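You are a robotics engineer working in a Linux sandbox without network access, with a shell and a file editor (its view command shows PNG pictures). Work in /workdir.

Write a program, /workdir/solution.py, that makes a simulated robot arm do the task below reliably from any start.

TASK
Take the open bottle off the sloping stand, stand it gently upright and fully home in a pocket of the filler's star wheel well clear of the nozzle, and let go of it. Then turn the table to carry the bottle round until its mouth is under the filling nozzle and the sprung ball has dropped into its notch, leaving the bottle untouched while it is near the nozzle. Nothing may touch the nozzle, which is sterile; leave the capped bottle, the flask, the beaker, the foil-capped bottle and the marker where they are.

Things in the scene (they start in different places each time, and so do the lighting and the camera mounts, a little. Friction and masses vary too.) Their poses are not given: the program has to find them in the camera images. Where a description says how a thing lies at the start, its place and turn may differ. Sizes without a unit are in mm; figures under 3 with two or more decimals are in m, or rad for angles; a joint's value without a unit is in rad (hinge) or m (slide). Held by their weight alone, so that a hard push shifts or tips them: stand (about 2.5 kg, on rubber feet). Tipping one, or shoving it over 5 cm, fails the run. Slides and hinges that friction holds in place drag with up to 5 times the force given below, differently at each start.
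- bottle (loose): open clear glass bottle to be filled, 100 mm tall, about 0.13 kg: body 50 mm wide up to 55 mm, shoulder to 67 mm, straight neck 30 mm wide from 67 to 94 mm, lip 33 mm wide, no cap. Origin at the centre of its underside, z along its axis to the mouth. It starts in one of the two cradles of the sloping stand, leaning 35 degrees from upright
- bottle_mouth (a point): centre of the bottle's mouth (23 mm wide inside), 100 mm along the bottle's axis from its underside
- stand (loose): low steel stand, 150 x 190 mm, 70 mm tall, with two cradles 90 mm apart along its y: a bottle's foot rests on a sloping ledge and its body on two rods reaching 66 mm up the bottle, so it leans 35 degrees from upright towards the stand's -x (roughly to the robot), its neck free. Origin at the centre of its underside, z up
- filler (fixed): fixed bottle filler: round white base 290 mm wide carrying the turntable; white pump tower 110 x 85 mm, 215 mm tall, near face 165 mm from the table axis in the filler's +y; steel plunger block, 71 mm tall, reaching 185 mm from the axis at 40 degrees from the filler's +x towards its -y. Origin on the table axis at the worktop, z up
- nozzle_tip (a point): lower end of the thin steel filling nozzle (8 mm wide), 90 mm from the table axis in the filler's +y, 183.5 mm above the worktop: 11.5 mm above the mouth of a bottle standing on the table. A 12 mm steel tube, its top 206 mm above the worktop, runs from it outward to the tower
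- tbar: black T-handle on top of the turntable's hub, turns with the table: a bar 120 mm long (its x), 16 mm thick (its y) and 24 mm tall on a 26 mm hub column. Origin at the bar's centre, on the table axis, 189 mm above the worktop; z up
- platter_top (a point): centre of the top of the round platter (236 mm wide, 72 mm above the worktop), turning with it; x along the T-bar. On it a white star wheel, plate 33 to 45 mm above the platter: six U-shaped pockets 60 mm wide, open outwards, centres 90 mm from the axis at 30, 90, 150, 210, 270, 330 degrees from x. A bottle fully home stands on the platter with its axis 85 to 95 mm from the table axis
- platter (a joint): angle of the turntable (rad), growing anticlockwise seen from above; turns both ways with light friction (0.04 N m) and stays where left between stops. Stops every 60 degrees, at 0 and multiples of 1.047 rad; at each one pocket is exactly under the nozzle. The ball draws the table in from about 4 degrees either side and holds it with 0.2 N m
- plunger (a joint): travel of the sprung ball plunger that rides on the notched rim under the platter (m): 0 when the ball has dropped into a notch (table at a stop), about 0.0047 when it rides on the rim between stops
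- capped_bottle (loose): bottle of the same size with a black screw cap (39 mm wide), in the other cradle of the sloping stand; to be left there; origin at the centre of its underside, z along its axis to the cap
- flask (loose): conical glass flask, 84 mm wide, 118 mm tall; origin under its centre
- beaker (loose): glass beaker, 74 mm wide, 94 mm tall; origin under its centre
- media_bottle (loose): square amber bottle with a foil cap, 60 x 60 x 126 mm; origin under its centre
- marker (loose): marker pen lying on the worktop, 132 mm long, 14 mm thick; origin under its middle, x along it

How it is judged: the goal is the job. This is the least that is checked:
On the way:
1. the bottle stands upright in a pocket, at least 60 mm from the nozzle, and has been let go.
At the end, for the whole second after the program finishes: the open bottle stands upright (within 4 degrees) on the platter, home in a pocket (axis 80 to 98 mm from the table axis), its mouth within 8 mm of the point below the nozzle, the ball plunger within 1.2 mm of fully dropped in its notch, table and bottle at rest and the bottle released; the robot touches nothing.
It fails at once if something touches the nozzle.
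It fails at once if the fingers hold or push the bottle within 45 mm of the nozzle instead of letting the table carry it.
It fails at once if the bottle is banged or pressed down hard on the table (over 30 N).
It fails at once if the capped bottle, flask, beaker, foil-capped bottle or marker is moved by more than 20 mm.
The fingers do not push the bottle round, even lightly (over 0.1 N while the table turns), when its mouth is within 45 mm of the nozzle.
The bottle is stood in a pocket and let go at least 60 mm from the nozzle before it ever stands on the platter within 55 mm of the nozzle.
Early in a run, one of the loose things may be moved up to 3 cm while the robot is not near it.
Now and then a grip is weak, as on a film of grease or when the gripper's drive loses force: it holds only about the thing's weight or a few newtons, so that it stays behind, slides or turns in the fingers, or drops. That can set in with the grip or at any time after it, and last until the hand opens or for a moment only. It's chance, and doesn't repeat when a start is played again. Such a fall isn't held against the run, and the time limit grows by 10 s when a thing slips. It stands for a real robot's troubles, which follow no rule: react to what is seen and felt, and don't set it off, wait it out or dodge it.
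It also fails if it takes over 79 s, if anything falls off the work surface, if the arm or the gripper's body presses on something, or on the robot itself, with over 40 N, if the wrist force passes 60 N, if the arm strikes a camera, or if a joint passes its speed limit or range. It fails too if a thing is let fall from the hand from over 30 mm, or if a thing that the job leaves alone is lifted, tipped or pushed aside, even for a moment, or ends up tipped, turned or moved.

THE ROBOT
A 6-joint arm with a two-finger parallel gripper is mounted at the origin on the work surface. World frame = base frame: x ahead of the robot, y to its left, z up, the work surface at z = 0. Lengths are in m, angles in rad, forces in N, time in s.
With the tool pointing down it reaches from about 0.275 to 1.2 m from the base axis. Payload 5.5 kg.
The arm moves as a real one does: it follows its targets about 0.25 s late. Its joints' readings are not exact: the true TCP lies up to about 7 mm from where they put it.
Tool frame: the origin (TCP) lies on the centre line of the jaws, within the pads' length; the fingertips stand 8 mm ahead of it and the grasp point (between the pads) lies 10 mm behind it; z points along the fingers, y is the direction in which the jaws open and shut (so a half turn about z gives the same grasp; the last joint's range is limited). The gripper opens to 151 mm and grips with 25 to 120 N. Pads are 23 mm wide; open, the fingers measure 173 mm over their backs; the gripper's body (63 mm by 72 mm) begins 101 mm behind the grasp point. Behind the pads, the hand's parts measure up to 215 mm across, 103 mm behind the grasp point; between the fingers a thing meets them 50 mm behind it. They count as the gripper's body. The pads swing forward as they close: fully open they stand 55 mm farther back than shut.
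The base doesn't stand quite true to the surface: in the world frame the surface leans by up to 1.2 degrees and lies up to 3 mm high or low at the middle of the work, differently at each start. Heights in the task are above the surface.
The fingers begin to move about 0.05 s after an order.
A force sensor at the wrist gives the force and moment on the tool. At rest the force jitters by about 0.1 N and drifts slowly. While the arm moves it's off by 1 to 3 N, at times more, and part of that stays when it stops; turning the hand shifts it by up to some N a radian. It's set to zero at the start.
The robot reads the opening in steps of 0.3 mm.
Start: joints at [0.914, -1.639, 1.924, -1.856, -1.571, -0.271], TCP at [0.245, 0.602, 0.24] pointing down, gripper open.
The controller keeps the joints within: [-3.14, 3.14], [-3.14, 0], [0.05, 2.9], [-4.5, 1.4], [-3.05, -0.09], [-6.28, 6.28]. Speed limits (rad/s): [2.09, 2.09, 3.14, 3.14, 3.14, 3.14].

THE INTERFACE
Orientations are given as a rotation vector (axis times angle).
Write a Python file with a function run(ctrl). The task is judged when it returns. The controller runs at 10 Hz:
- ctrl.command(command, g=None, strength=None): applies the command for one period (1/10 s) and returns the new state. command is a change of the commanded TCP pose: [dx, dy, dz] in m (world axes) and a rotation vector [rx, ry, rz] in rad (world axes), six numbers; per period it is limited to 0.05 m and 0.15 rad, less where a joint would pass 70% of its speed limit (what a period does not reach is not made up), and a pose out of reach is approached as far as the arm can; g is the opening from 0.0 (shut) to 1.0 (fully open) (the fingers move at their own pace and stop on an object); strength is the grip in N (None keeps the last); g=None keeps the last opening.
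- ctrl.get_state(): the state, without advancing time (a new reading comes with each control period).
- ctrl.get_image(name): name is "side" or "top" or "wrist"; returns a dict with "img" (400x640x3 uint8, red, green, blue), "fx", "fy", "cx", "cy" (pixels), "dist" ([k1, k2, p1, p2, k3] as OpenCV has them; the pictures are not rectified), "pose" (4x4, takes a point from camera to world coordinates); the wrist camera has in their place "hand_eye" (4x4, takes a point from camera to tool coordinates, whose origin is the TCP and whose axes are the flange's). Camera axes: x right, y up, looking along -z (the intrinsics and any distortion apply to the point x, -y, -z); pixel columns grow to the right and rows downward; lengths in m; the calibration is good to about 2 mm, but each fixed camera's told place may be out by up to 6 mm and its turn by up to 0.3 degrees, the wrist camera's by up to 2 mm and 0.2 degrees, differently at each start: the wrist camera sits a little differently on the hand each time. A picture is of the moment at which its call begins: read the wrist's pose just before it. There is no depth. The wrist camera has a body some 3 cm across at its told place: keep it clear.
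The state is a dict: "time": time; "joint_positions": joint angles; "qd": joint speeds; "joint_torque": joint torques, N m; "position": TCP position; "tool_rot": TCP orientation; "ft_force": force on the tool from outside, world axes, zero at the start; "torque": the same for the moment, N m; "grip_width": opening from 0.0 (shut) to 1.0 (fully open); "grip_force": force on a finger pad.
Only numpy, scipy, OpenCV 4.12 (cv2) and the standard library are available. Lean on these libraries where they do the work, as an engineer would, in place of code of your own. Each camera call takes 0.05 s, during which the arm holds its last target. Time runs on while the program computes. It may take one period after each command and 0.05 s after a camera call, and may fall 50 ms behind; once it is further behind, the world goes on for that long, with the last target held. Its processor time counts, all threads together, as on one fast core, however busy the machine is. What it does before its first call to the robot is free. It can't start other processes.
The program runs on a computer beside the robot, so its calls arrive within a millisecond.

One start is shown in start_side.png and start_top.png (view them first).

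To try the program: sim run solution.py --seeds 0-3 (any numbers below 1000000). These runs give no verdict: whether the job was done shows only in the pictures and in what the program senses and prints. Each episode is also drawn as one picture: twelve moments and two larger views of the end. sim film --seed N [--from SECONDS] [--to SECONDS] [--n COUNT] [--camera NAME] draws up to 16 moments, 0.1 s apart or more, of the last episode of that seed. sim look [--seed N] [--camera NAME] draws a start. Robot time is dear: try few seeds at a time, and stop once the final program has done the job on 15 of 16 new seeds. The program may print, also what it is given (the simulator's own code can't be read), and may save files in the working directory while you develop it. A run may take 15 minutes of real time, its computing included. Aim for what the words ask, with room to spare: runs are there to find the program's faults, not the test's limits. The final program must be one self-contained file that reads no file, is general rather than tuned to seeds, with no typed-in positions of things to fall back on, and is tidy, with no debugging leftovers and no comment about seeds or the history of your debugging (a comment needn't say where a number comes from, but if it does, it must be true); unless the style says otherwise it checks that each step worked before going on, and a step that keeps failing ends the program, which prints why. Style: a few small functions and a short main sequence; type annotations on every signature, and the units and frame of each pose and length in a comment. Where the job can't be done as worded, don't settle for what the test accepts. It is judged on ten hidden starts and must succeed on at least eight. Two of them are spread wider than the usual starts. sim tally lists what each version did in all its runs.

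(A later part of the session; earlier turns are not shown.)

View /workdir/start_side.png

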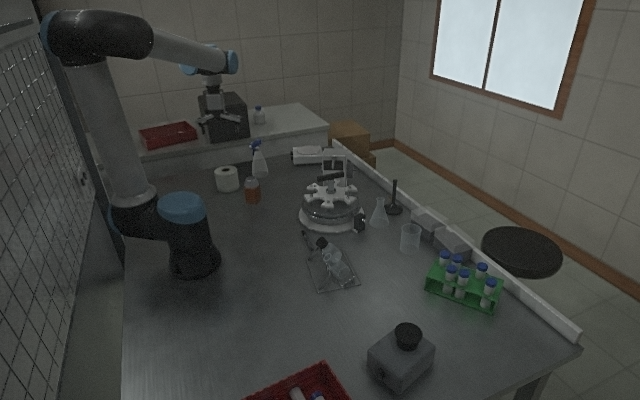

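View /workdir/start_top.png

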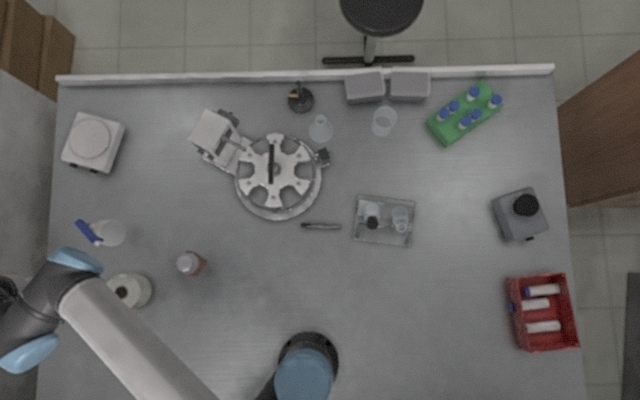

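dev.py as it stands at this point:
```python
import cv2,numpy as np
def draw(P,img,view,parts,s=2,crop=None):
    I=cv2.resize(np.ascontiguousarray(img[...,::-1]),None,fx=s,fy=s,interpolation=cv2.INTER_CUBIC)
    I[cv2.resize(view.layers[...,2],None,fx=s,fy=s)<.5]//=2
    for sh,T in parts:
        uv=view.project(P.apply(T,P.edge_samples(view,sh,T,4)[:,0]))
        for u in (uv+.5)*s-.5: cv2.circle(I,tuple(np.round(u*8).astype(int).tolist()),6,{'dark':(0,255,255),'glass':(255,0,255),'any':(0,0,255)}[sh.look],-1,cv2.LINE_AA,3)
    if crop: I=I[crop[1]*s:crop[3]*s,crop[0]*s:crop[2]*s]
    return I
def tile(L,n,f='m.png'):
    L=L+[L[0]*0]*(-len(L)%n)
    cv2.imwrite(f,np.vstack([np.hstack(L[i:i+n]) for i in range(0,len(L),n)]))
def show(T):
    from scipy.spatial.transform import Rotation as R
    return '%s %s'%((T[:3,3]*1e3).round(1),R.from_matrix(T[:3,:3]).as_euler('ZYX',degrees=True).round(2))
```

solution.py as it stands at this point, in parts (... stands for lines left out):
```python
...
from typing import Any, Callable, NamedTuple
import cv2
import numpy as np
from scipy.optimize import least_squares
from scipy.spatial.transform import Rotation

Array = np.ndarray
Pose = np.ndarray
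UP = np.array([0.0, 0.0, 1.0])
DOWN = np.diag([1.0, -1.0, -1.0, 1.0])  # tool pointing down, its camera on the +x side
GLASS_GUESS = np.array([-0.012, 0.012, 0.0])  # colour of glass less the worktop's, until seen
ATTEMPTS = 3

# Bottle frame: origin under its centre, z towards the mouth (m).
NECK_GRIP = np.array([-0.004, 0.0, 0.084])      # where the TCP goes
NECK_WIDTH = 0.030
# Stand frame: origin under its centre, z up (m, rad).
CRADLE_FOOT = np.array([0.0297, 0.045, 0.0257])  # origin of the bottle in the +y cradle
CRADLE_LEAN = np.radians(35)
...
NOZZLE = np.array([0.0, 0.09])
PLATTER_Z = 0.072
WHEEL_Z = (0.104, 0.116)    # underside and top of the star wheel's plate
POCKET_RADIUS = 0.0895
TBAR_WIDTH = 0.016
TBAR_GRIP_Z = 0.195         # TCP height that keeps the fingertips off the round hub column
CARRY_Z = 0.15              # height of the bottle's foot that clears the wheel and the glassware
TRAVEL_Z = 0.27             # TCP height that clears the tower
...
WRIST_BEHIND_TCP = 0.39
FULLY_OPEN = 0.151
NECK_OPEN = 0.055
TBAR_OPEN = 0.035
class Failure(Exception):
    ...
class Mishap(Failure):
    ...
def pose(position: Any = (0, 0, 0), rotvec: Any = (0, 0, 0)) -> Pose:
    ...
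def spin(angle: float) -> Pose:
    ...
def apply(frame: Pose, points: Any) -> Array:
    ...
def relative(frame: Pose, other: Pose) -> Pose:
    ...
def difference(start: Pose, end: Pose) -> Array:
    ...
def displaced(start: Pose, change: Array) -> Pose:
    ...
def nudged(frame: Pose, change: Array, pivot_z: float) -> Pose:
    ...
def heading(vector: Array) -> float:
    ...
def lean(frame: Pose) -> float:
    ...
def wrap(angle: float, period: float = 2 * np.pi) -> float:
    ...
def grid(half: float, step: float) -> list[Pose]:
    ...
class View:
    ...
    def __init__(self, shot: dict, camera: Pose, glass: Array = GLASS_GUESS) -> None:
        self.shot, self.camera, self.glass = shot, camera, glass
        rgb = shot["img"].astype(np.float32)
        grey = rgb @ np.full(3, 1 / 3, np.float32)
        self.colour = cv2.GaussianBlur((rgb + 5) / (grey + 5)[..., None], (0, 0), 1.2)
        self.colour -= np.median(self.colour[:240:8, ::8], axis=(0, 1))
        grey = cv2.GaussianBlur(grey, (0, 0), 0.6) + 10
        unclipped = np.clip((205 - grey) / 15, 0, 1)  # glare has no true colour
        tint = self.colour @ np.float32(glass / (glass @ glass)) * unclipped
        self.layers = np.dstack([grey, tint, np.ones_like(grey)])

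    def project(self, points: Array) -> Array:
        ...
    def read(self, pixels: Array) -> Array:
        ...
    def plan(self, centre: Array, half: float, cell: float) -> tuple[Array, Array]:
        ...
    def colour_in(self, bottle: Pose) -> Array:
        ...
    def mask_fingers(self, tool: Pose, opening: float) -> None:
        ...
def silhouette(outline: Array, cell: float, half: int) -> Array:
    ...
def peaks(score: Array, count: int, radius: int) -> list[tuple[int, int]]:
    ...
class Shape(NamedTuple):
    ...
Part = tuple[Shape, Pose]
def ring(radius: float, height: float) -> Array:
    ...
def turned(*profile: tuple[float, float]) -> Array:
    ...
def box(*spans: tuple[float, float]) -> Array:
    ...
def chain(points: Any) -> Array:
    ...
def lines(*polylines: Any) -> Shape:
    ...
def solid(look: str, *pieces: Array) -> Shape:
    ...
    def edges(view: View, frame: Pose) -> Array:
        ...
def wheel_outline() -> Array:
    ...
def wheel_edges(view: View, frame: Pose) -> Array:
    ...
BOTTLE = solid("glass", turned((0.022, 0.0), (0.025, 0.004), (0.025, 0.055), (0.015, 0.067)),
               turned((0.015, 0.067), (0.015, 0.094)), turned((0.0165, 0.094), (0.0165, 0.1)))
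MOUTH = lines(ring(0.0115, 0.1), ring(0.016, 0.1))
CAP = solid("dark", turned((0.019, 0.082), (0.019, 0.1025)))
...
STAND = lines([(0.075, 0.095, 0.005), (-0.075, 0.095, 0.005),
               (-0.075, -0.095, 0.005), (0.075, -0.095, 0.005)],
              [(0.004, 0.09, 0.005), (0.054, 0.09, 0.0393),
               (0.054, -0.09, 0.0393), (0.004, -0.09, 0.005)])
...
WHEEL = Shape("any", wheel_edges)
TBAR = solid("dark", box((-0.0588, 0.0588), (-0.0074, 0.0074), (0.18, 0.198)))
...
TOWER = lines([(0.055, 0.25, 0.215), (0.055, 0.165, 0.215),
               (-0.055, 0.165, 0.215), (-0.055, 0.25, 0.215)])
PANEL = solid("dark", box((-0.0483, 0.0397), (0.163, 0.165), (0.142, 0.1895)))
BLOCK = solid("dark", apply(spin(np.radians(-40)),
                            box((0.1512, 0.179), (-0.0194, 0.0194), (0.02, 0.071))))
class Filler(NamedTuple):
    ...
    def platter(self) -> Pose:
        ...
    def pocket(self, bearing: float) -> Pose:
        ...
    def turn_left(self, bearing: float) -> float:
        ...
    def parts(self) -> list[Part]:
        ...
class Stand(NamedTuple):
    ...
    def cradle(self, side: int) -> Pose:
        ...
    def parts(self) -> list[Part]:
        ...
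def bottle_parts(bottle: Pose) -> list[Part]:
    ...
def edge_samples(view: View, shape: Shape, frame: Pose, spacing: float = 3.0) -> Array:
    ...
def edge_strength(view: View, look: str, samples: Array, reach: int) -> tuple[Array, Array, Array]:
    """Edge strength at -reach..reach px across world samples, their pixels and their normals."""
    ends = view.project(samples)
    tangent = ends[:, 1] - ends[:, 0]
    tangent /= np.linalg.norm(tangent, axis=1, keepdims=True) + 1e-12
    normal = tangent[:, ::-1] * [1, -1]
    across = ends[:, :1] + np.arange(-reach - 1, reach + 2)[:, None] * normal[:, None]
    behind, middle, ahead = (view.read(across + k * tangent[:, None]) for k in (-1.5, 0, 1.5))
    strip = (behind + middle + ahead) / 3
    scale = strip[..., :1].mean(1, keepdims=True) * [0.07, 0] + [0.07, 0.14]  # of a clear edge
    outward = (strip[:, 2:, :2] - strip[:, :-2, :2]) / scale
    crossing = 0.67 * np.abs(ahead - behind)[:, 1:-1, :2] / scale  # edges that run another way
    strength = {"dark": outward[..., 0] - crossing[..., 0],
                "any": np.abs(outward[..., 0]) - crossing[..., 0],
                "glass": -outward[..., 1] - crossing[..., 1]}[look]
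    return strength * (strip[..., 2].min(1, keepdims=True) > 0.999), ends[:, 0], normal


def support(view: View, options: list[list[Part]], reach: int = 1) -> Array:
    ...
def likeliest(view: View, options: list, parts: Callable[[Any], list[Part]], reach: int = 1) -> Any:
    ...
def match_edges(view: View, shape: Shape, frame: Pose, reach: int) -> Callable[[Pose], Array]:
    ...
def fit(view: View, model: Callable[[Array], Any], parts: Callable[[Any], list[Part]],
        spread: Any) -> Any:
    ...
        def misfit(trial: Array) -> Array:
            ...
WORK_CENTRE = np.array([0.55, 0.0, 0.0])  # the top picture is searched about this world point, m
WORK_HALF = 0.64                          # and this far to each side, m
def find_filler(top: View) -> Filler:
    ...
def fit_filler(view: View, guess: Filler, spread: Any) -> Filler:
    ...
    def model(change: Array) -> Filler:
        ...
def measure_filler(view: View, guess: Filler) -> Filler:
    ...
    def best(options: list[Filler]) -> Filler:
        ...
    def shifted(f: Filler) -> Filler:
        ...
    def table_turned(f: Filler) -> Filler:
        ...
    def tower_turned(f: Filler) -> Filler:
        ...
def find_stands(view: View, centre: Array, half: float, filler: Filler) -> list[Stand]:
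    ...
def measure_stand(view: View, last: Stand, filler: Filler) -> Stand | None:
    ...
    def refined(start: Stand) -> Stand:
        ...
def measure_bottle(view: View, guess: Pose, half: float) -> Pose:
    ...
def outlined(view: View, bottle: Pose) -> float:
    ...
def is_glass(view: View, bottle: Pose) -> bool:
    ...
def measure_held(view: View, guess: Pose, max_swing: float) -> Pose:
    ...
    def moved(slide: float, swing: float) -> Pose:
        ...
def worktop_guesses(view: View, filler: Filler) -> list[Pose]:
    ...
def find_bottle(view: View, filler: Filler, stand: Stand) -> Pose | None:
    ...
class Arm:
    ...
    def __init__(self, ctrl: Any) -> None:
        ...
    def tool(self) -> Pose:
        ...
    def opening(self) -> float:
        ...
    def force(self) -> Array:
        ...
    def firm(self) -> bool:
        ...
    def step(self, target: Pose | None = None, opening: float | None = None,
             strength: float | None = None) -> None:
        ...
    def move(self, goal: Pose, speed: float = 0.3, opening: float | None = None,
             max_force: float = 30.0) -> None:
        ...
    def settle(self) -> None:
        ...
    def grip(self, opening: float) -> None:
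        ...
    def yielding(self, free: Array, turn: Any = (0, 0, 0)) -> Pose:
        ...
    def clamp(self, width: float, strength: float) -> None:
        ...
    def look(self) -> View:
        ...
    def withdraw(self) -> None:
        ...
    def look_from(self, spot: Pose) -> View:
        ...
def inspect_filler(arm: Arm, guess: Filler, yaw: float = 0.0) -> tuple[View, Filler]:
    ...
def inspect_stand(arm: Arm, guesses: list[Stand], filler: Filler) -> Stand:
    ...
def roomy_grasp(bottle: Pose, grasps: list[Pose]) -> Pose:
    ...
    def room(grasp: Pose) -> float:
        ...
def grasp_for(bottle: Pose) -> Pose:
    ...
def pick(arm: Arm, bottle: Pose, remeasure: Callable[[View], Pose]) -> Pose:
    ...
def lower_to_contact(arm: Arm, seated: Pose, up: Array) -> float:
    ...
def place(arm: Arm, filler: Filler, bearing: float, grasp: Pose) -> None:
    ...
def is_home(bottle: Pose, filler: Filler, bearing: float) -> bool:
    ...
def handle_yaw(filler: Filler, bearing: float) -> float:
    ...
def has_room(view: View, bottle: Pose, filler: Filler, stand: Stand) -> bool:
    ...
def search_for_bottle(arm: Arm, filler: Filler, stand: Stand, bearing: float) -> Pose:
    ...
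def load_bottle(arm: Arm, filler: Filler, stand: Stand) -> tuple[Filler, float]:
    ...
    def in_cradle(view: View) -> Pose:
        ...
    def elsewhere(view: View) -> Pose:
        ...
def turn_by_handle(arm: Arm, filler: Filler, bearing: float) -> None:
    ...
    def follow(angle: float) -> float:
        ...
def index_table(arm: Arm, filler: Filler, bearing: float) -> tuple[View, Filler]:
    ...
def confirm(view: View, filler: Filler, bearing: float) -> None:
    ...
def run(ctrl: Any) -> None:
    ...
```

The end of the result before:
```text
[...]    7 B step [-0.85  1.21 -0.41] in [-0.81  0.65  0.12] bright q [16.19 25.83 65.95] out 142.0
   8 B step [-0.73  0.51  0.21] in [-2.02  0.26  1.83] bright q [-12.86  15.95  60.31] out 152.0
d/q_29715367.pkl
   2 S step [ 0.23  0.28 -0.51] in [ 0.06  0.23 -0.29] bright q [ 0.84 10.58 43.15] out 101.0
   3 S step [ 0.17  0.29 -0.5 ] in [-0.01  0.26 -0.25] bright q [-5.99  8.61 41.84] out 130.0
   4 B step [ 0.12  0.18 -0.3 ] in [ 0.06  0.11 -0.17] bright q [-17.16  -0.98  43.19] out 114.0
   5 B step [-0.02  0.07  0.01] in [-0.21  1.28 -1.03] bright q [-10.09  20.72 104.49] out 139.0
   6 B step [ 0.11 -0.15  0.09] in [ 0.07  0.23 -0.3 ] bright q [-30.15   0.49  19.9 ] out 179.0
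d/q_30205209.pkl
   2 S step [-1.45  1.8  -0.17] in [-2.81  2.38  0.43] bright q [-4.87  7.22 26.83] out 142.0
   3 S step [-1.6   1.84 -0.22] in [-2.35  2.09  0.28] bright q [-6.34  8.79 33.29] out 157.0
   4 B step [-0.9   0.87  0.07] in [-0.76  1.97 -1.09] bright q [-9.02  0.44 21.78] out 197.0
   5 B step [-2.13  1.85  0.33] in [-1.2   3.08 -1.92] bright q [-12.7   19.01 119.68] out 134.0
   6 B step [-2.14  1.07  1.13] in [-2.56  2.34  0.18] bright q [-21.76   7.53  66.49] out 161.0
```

```bash
cd /workdir; python3 - <<'E'
import pickle,cv2,numpy as np
from dev import tile
L=[]
for f,ids in (('d/q_25585908.pkl',(3,4,5,6,8,9)),('d/q_29715367.pkl',(3,4,5,6,7)),('d/q_27047419.pkl',(4,))):
    R=pickle.load(open(f,'rb'))
    for i in ids:
        I=R['shots'][i][2]['img'][...,::-1]
        x0={6:150,7:170}.get(i,240); y0={6:80,7:100}.get(i,100)
        c=I[y0:y0+170,x0:x0+160].astype(np.float32)
        lo,hi=np.percentile(c,[15,99]);c=np.clip((c-lo)/(hi-lo)*255,0,255).astype(np.uint8)
        L.append(cv2.resize(c,None,fx=3,fy=3,interpolation=cv2.INTER_CUBIC))
tile(L,4)
E
```

View /workdir/m.png

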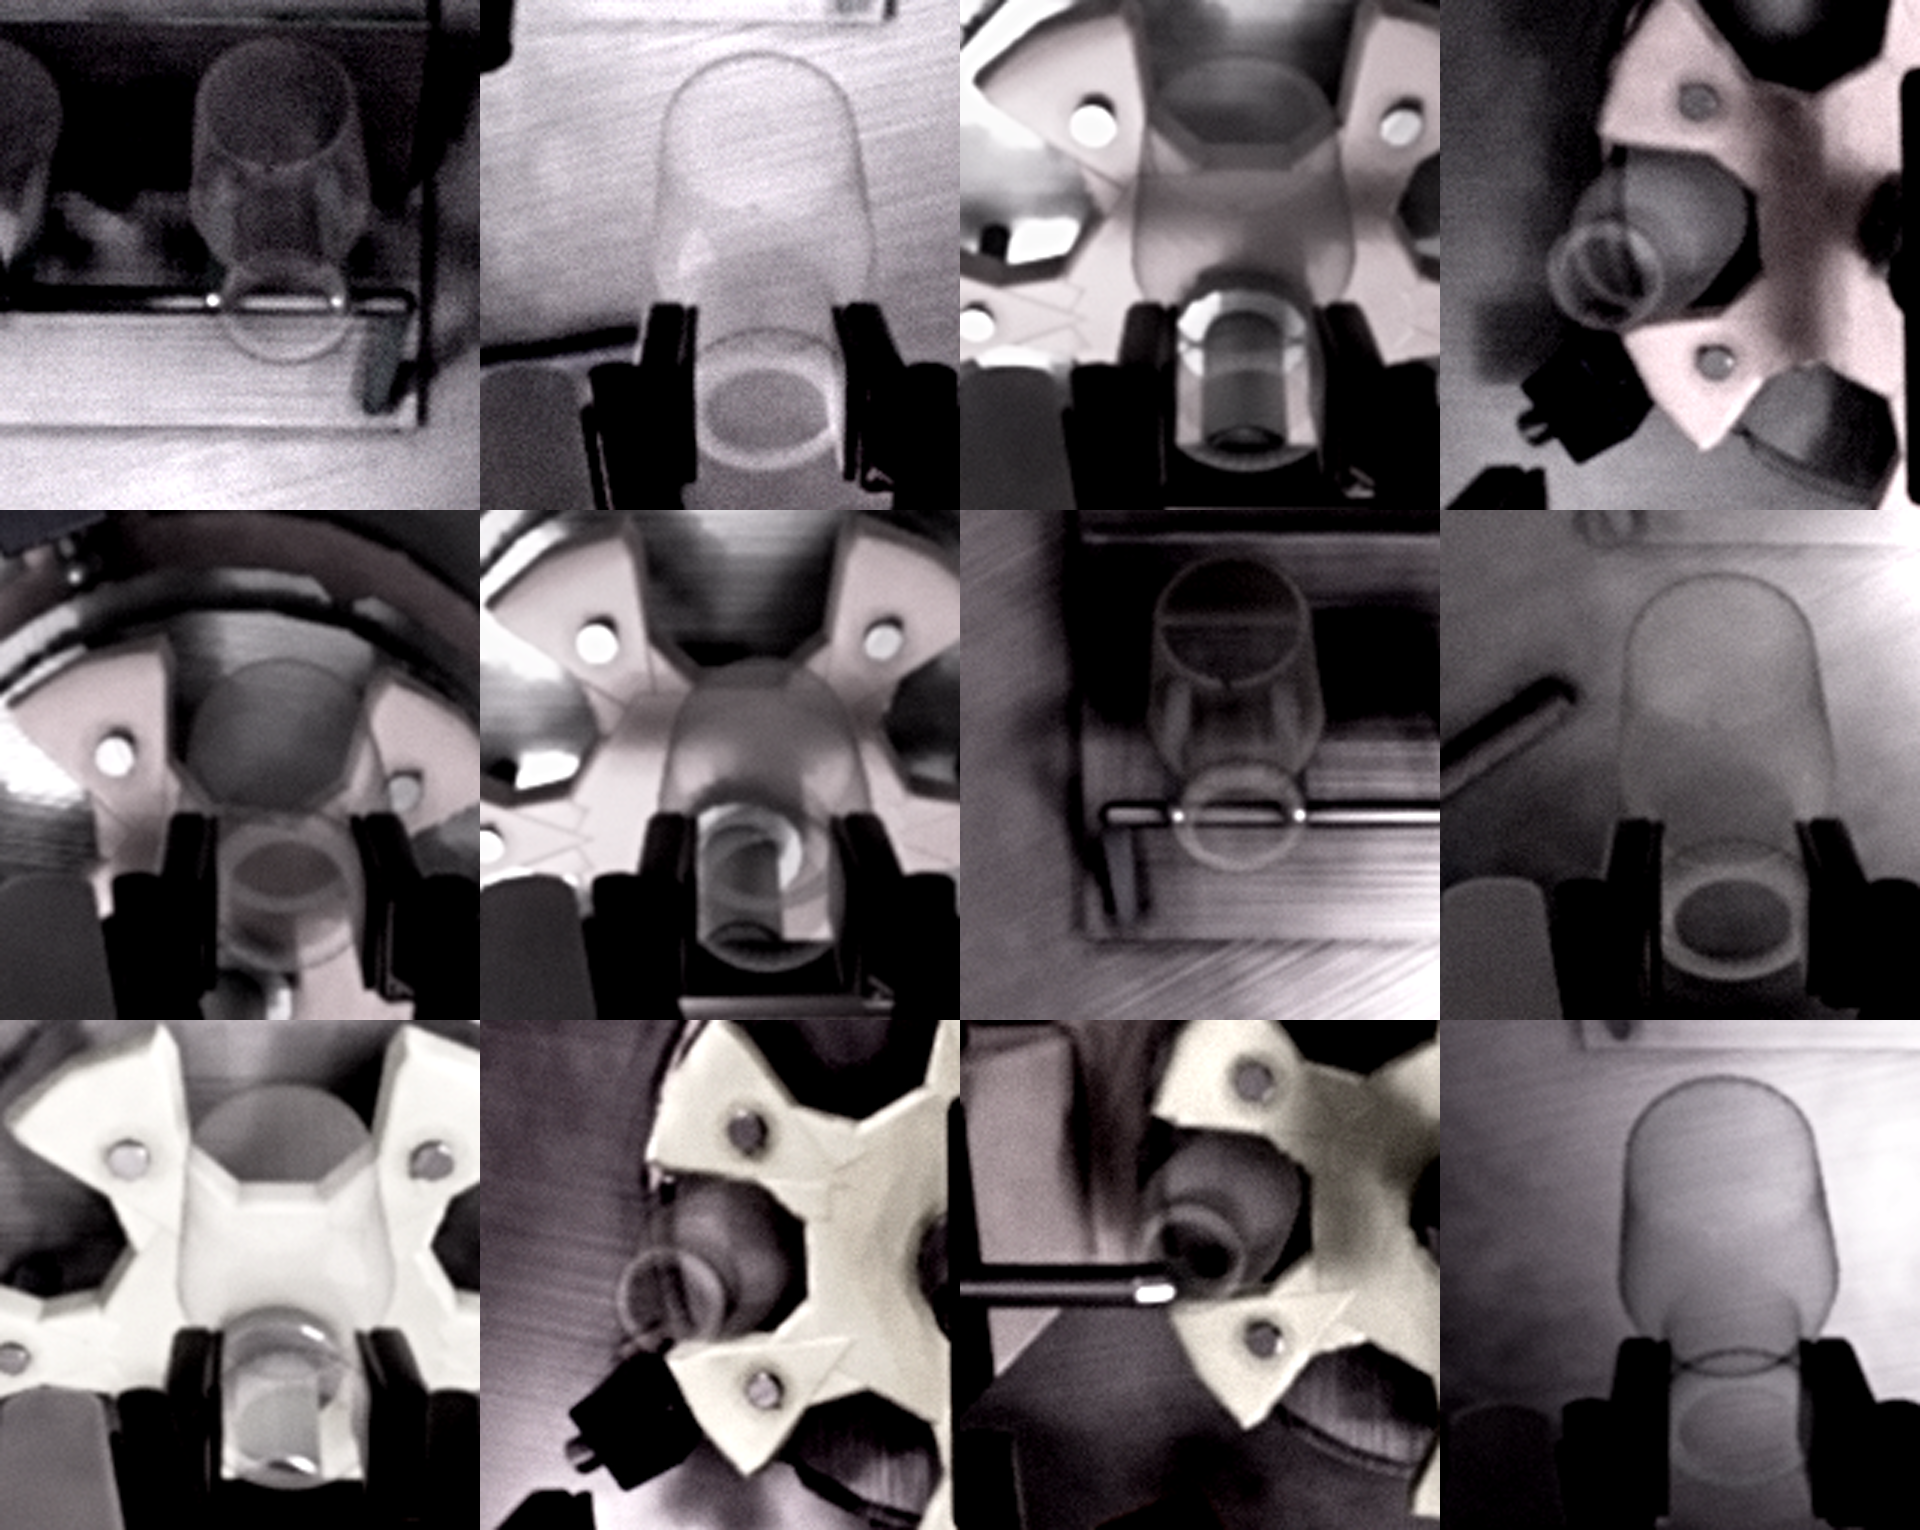

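```bash
cd /workdir; cat > ev.py <<'E'
import pickle,glob,cv2,numpy as np,sys,importlib
from scipy.spatial.transform import Rotation as Ro
np.set_printoptions(suppress=True,linewidth=200,precision=1)
def mk(P,sh,glass=None):
    n,st,c=sh
    T=P.pose(st['position'],st['tool_rot']);v=P.View(c,T@c['hand_eye'],P.GLASS_GUESS if glass is None else glass);v.mask_fingers(T,st['grip_width']*.151);return v
def cases(P):
    out=[]
    for f in sorted(glob.glob('d/q_*.pkl')):
        R=pickle.load(open(f,'rb'));glass=None;seen=set();last=None
        for j,t in R['log']:
            sh=R['shots'][j]
            if t[0]=='F': last=P.Filler(*t[1:]);continue
            if j in seen: continue
            seen.add(j)
            if t[0]=='S':
                T=P.Stand(*t[1:]).cradle(t[2])
                if glass is None: glass=mk(P,sh).colour_in(T)
                out.append(('stand',f[4:9],j,sh,glass,T))
            elif sh[1]['grip_width']<.3:
                if out[-1][0]=='stand': 
                    G=np.linalg.inv(P.pose(sh[1]['position'],sh[1]['tool_rot']))@t[2];out.append(('held',f[4:9],j,sh,glass,t[2]))
                elif out[-1][0]=='held': out.append(('hover',f[4:9],j,sh,glass,P.pose(sh[1]['position'],sh[1]['tool_rot'])@G))
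                else: out.append(('other',f[4:9],j,sh,glass,t[2]))
            elif abs(t[2][2,3]-.072)<.012 and P.lean(t[2])<.1: out.append(('pocket',f[4:9],j,sh,glass,t[2]))
    return out
def run(P,C,kinds,learn=lambda g:g,pic=None):
    L=[]
    from dev import draw,tile
    for kind in kinds:
        for k,f,j,sh,g,T in C:
            if k!=kind: continue
            v=mk(P,sh,learn(g))
            r=P.measure_held(v,T,*HELD[k]) if k in HELD else P.measure_bottle(v,T,.016 if k=='pocket' else .008)
            e=P.relative(T,r)
            print(k,f,j,'foot',e[:3,3]*1e3,'rot',np.degrees(Ro.from_matrix(e[:3,:3]).as_rotvec()[:2]),'sup %.2f %.2f'%tuple(P.support(v,[[p]])[0] for p in P.bottle_parts(r)),'|g| %.1f'%(100*np.linalg.norm(g)))
            c=np.clip(v.project(P.apply(r,[0,0,.06])).astype(int),70,[570,330])
            I=draw(P,sh[2]['img'],v,P.bottle_parts(r),s=3,crop=(c[0]-60,c[1]-70,c[0]+60,c[1]+60));cv2.putText(I,'%s %d'%(f,j),(5,25),0,.8,(0,255,0),2);L.append(I)
    if pic: tile(L,6,pic)
HELD={'held':(1.0,),'hover':(0.0,)}
if __name__=='__main__':
    P=importlib.import_module(sys.argv[1]);run(P,cases(P),sys.argv[2].split(','),(lambda g:g+.1*P.GLASS_GUESS) if sys.argv[1]=='v_prev' else lambda g:g,'m.png')
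E
python3 ev.py v_prev held,hover,pocket
```

```text
held 24123 4 foot [-0.6 -0.1 -3.9] rot [-0.1  0.1] sup 0.53 0.34 |g| 3.3
held 25585 4 foot [ 0. -0.  0.] rot [-0.  0.] sup -0.07 0.37 |g| 0.2
held 25785 4 foot [-0.5  0.1 -1.1] rot [0.2 0.3] sup 0.52 0.35 |g| 3.4
held 26149 4 foot [-0.6 -0.5 -1. ] rot [0.  0.5] sup 0.51 0.37 |g| 2.7
held 26613 6 foot [-0.9 -0.3 -1.5] rot [-0.1  0.4] sup 0.52 0.38 |g| 4.4
held 26702 6 foot [-0.5 -0.2 -0.5] rot [-0.   0.4] sup 0.49 0.39 |g| 2.0
held 27047 4 foot [ 0.6 -0.4 -1.1] rot [-0.  -0.7] sup 0.43 0.25 |g| 1.4
held 27334 4 foot [-0.3 -0.5 -0.1] rot [0.2 0.5] sup 0.51 0.48 |g| 2.3
held 27977 4 foot [-1.6  1.1 -0.9] rot [0.4 0.8] sup 0.47 0.43 |g| 1.3
held 28437 4 foot [-1.8 -0.2 -1.3] rot [0.1 0.8] sup 0.52 0.39 |g| 2.8
held 28566 4 foot [ 2.  -0.6 -1.5] rot [ 0.1 -1.6] sup 0.54 0.35 |g| 3.9
held 28569 4 foot [ 0. -0. -0.] rot [0. 0.] sup -0.08 0.05 |g| 1.5
held 29715 4 foot [-1.1 -0.8 -0.2] rot [-0.2  0.6] sup 0.48 0.54 |g| 0.4
held 30205 4 foot [0. 0. 0.] rot [0. 0.] sup 0.14 0.18 |g| 3.7
hover 24123 5 foot [ 0.5 -0.1 -2.2] rot [-0.1 -0.2] sup 0.49 0.32 |g| 3.3
hover 25585 5 foot [-1.7  0.3  0.4] rot [-0.1  1.2] sup 0.27 0.36 |g| 0.2
hover 25785 5 foot [ 0.1  1.  -0.4] rot [-0.  -0.1] sup 0.39 0.27 |g| 3.4
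hover 26149 5 foot [ 0.4 -0.6 -0.2] rot [-0.1 -0.1] sup 0.44 0.30 |g| 2.7
hover 26613 7 foot [-0.  -0.6 -0.5] rot [-0.1  0.3] sup 0.48 0.45 |g| 4.4
hover 27047 5 foot [ 1.3 -0.9 -0.1] rot [-0.  -0.9] sup 0.50 0.35 |g| 1.4
hover 27334 5 foot [ 1.1 -0.3  0.2] rot [ 0.1 -0.3] sup 0.24 0.44 |g| 2.3
hover 28437 5 foot [-1.5  0.2 -0.1] rot [0.1 1. ] sup 0.28 0.35 |g| 2.8
hover 28566 5 foot [ 3.1 -0.5  0.1] rot [ 0.3 -1.2] sup 0.57 0.50 |g| 3.9
hover 28569 7 foot [ 0.  0. -0.] rot [0. 0.] sup 0.19 0.28 |g| 1.5
hover 29715 5 foot [ 0. -0.  0.] rot [-0.  0.] sup 0.11 0.32 |g| 0.4
hover 30205 5 foot [ 2.4 -0.2 -0.4] rot [ 0. -1.] sup 0.32 0.43 |g| 3.7
pocket 24123 6 foot [-0.7 -0.1  0.7] rot [ 0.3 -0.1] sup 0.73 0.71 |g| 3.3
pocket 25585 6 foot [4.1 1.8 0.5] rot [0.7 0.5] sup 0.51 0.73 |g| 0.2
pocket 25585 7 foot [ 1.6  3.4 -0.1] rot [0.5 0.7] sup 0.67 0.74 |g| 0.2
pocket 25585 10 foot [-12.5  -2.7  -0.1] rot [-0.2 -0.4] sup 0.49 0.25 |g| 0.2
pocket 25585 11 foot [16.7  7.3  0. ] rot [0.2 0.1] sup 0.65 0.24 |g| 0.2
pocket 25785 7 foot [ 5.  -1.7 -0.2] rot [0.6 0.2] sup 0.75 0.47 |g| 3.4
pocket 25785 8 foot [ 4.3 -3.3  1.3] rot [0.2 0.2] sup 0.70 0.42 |g| 3.4
pocket 26149 6 foot [ 1.3  1.3 -0.1] rot [ 0.6 -0.3] sup 0.87 0.69 |g| 2.7
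pocket 26149 7 foot [0.4 0.9 0.1] rot [0.5 0. ] sup 0.74 0.41 |g| 2.7
pocket 26613 8 foot [ 0.2  1.2 -0.1] rot [ 0.4 -0.4] sup 0.91 0.75 |g| 4.4
pocket 26613 9 foot [-0.3  1.  -0.2] rot [ 0.7 -0.1] sup 0.71 0.57 |g| 4.4
pocket 27047 6 foot [ 1.1  0.7 -0.3] rot [0.4 0.1] sup 0.76 0.61 |g| 1.4
pocket 27047 9 foot [1.5 1.2 0.5] rot [ 0.4 -0. ] sup 0.86 0.50 |g| 1.4
pocket 27334 6 foot [-1. -0.  1.] rot [ 0.4 -0. ] sup 0.85 0.62 |g| 2.3
pocket 27334 7 foot [ 0.3  0.5 -0.3] rot [ 0.7 -0.1] sup 0.35 0.44 |g| 2.3
pocket 28437 6 foot [ 8.4  0.3 -0.4] rot [ 0.1 -0.2] sup 0.77 0.58 |g| 2.8
pocket 28437 7 foot [ 0.8 -1.8  0.1] rot [-0.1  0.4] sup 0.92 0.53 |g| 2.8
pocket 28437 10 foot [ 2.5  1.4 -0.4] rot [ 0.5 -0.2] sup 0.82 0.47 |g| 2.8
pocket 28437 11 foot [1.5 0.5 0.7] rot [ 0.3 -0.1] sup 0.66 0.35 |g| 2.8
pocket 28566 6 foot [0.6 0.9 0. ] rot [ 0.6 -0.3] sup 0.98 0.54 |g| 3.9
pocket 28566 7 foot [-0.   0.4  0.3] rot [ 0.3 -0.1] sup 0.88 0.56 |g| 3.9
pocket 28569 9 foot [-4.7 -0.4 -0.1] rot [0.1 0. ] sup 0.54 0.48 |g| 1.5
pocket 28569 10 foot [-4.4 -0.6  0.1] rot [-0.2 -0.1] sup 0.47 0.57 |g| 1.5
pocket 29715 6 foot [ 0.4  0.7 -0. ] rot [ 0.5 -0. ] sup 0.52 0.51 |g| 0.4
pocket 29715 7 foot [-2.4 -4.7 -0. ] rot [-0.3 -0. ] sup -0.21 0.52 |g| 0.4
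pocket 30205 6 foot [0.9 1.3 0.2] rot [ 0.6 -0.3] sup 0.87 0.62 |g| 3.7
pocket 30205 7 foot [0.1 0.4 0.6] rot [ 0.2 -0.1] sup 0.84 0.53 |g| 3.7
```

```bash
cd /workdir; python3 - <<'E'
s=open('solution.py').read()
s=s.replace('''        tint = self.colour @ np.float32(glass / (glass @ glass)) * unclipped
''','''        tint = self.colour @ np.float32(glass / (glass @ glass + FAINT_TINT ** 2)) * unclipped
''')
s=s.replace('''ATTEMPTS = 3
''','''FAINT_TINT = 0.008                            # a smaller colour difference counts for little
ATTEMPTS = 3
''')
s=s.replace('''    strength = {"dark": outward[..., 0] - crossing[..., 0],
                "any": np.abs(outward[..., 0]) - crossing[..., 0],
                "glass": -outward[..., 1] - crossing[..., 1]}[look]
''','''    either_way = np.abs(outward[..., 0]) - crossing[..., 0]
    if look == "glass":  # a faint step or line in brightness, and a fall in tint
        strength = np.tanh(GA * either_way) * GB + GC*np.tanh((-outward[..., 1] - crossing[..., 1])/GC)
    else:
        strength = either_way if look == "any" else outward[..., 0] - crossing[..., 0]
''')
s+='\nimport os\nGA,GB,GC=eval(os.environ.get("G","2,0.7,2"))\n'
open('w.py','w').write(s)
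E
python3 ev.py w held,hover,pocket
```

View /workdir/m.png

```text
held 24123 4 foot [-1.5  0.1 -3.8] rot [0.  0.8] sup 0.56 0.34 |g| 3.3
held 25585 4 foot [3.6 0.2 0.2] rot [-0.2 -1.6] sup 0.29 0.38 |g| 0.2
held 25785 4 foot [ 0.   0.1 -1.2] rot [0.2 0. ] sup 0.56 0.35 |g| 3.4
held 26149 4 foot [ 0.4 -0.6 -1. ] rot [ 0. -0.] sup 0.54 0.37 |g| 2.7
held 26613 6 foot [-0.3 -0.4 -1.6] rot [-0.1  0.1] sup 0.54 0.38 |g| 4.4
held 26702 6 foot [ 0.2 -0.2 -0.3] rot [-0.  0.] sup 0.53 0.39 |g| 2.0
held 27047 4 foot [ 1.4  0.  -1.3] rot [ 0.2 -0.9] sup 0.50 0.26 |g| 1.4
held 27334 4 foot [-0.9 -1.1 -0.2] rot [-0.1  0.8] sup 0.54 0.48 |g| 2.3
held 27977 4 foot [-0.4  0.7 -0.9] rot [0.3 0.2] sup 0.51 0.45 |g| 1.3
held 28437 4 foot [-3.1 -0.8 -1.6] rot [-0.   1.5] sup 0.54 0.38 |g| 2.8
held 28566 4 foot [ 2.3 -0.5 -1.6] rot [ 0.2 -1.7] sup 0.55 0.35 |g| 3.9
held 28569 4 foot [ 0. -0. -0.] rot [0. 0.] sup -0.05 0.05 |g| 1.5
held 29715 4 foot [ 0.5 -0.   0.2] rot [ 0.1 -0.1] sup 0.43 0.54 |g| 0.4
held 30205 4 foot [ 1.4 -0.1 -2.3] rot [ 0.1 -0.8] sup 0.37 0.21 |g| 3.7
hover 24123 5 foot [ 0.2  0.1 -2.3] rot [-0.  -0.1] sup 0.54 0.32 |g| 3.3
hover 25585 5 foot [1.2 0.2 0.2] rot [-0.  -0.4] sup 0.32 0.35 |g| 0.2
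hover 25785 5 foot [-0.   1.3 -0.2] rot [0. 0.] sup 0.46 0.28 |g| 3.4
hover 26149 5 foot [-0.8 -0.6 -0.3] rot [-0.   0.5] sup 0.51 0.30 |g| 2.7
hover 26613 7 foot [-0.4 -0.5 -0.6] rot [-0.1  0.4] sup 0.54 0.45 |g| 4.4
hover 27047 5 foot [ 1.1 -0.7 -0.2] rot [ 0.  -0.8] sup 0.53 0.36 |g| 1.4
hover 27334 5 foot [ 0.7 -0.1  0. ] rot [ 0.2 -0.1] sup 0.43 0.44 |g| 2.3
hover 28437 5 foot [-2.3  0.3 -0.2] rot [0.1 1.4] sup 0.42 0.35 |g| 2.8
hover 28566 5 foot [ 2.6 -0.8 -0.7] rot [ 0.2 -1.2] sup 0.56 0.51 |g| 3.9
hover 28569 7 foot [-0.2  0.8 -1.4] rot [ 0.  -0.1] sup 0.23 0.29 |g| 1.5
hover 29715 5 foot [ 0.2 -0.1  0.2] rot [-0.   0.1] sup 0.29 0.33 |g| 0.4
hover 30205 5 foot [ 2.  -0.  -0.6] rot [ 0.1 -0.9] sup 0.42 0.44 |g| 3.7
pocket 24123 6 foot [-0.4  1.   0.2] rot [ 0.8 -0.2] sup 0.84 0.71 |g| 3.3
pocket 25585 6 foot [5.  0.5 1.1] rot [0.2 0.1] sup 0.37 0.73 |g| 0.2
pocket 25585 7 foot [9.  3.3 0.7] rot [ 0.2 -0.3] sup 0.42 0.72 |g| 0.2
pocket 25585 10 foot [-13.9 -19.5   0.3] rot [ 0.1 -0. ] sup 0.15 0.55 |g| 0.2
pocket 25585 11 foot [16.3 12.6 -0.7] rot [0.  0.2] sup 0.34 0.31 |g| 0.2
pocket 25785 7 foot [ 5.1 -1.8 -0. ] rot [0.5 0.2] sup 0.84 0.47 |g| 3.4
pocket 25785 8 foot [ 4.1 -3.1  0.8] rot [0.2 0.3] sup 0.77 0.41 |g| 3.4
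pocket 26149 6 foot [ 1.3  1.6 -0.3] rot [ 0.7 -0.2] sup 0.91 0.69 |g| 2.7
pocket 26149 7 foot [ 0.3  1.8 -0.1] rot [0.8 0.1] sup 0.79 0.38 |g| 2.7
pocket 26613 8 foot [ 0.1  1.8 -0.3] rot [ 0.7 -0.4] sup 0.95 0.75 |g| 4.4
pocket 26613 9 foot [-0.1  1.5  0.2] rot [ 0.8 -0.3] sup 0.80 0.57 |g| 4.4
pocket 27047 6 foot [ 1.   0.8 -0.3] rot [0.5 0.1] sup 0.76 0.61 |g| 1.4
pocket 27047 9 foot [ 2.   1.5 -0. ] rot [ 0.5 -0.2] sup 0.85 0.49 |g| 1.4
pocket 27334 6 foot [-0.9  0.1  0.8] rot [ 0.5 -0.1] sup 0.83 0.62 |g| 2.3
pocket 27334 7 foot [ 0.3  0.5 -0.2] rot [ 0.6 -0.1] sup 0.49 0.48 |g| 2.3
pocket 28437 6 foot [ 8.1  0.3 -0.4] rot [ 0.1 -0.2] sup 0.88 0.57 |g| 2.8
pocket 28437 7 foot [ 1.2 -2.  -0.2] rot [-0.2  0.2] sup 0.92 0.53 |g| 2.8
pocket 28437 10 foot [ 2.2  1.1 -0.1] rot [ 0.4 -0.1] sup 0.92 0.47 |g| 2.8
pocket 28437 11 foot [1.2 0.2 0.6] rot [ 0.2 -0. ] sup 0.76 0.36 |g| 2.8
pocket 28566 6 foot [0.4 1.2 0.2] rot [ 0.7 -0.3] sup 0.98 0.54 |g| 3.9
pocket 28566 7 foot [ 0.1  0.4 -0.2] rot [ 0.3 -0.2] sup 0.84 0.54 |g| 3.9
pocket 28569 9 foot [-3.6  0.5 -0.3] rot [ 0.3 -0.4] sup 0.67 0.48 |g| 1.5
pocket 28569 10 foot [-3.9  0.1  0.2] rot [ 0.1 -0.3] sup 0.56 0.57 |g| 1.5
pocket 29715 6 foot [ 0.1  0.7 -0.4] rot [0.3 0. ] sup 0.59 0.53 |g| 0.4
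pocket 29715 7 foot [-2.7 -4.1 -0.3] rot [-0.2  0. ] sup -0.04 0.51 |g| 0.4
pocket 30205 6 foot [ 1.   1.6 -0.2] rot [ 0.6 -0.3] sup 0.91 0.61 |g| 3.7
pocket 30205 7 foot [ 0.6  0.6 -0.1] rot [ 0.3 -0.2] sup 0.82 0.54 |g| 3.7
```

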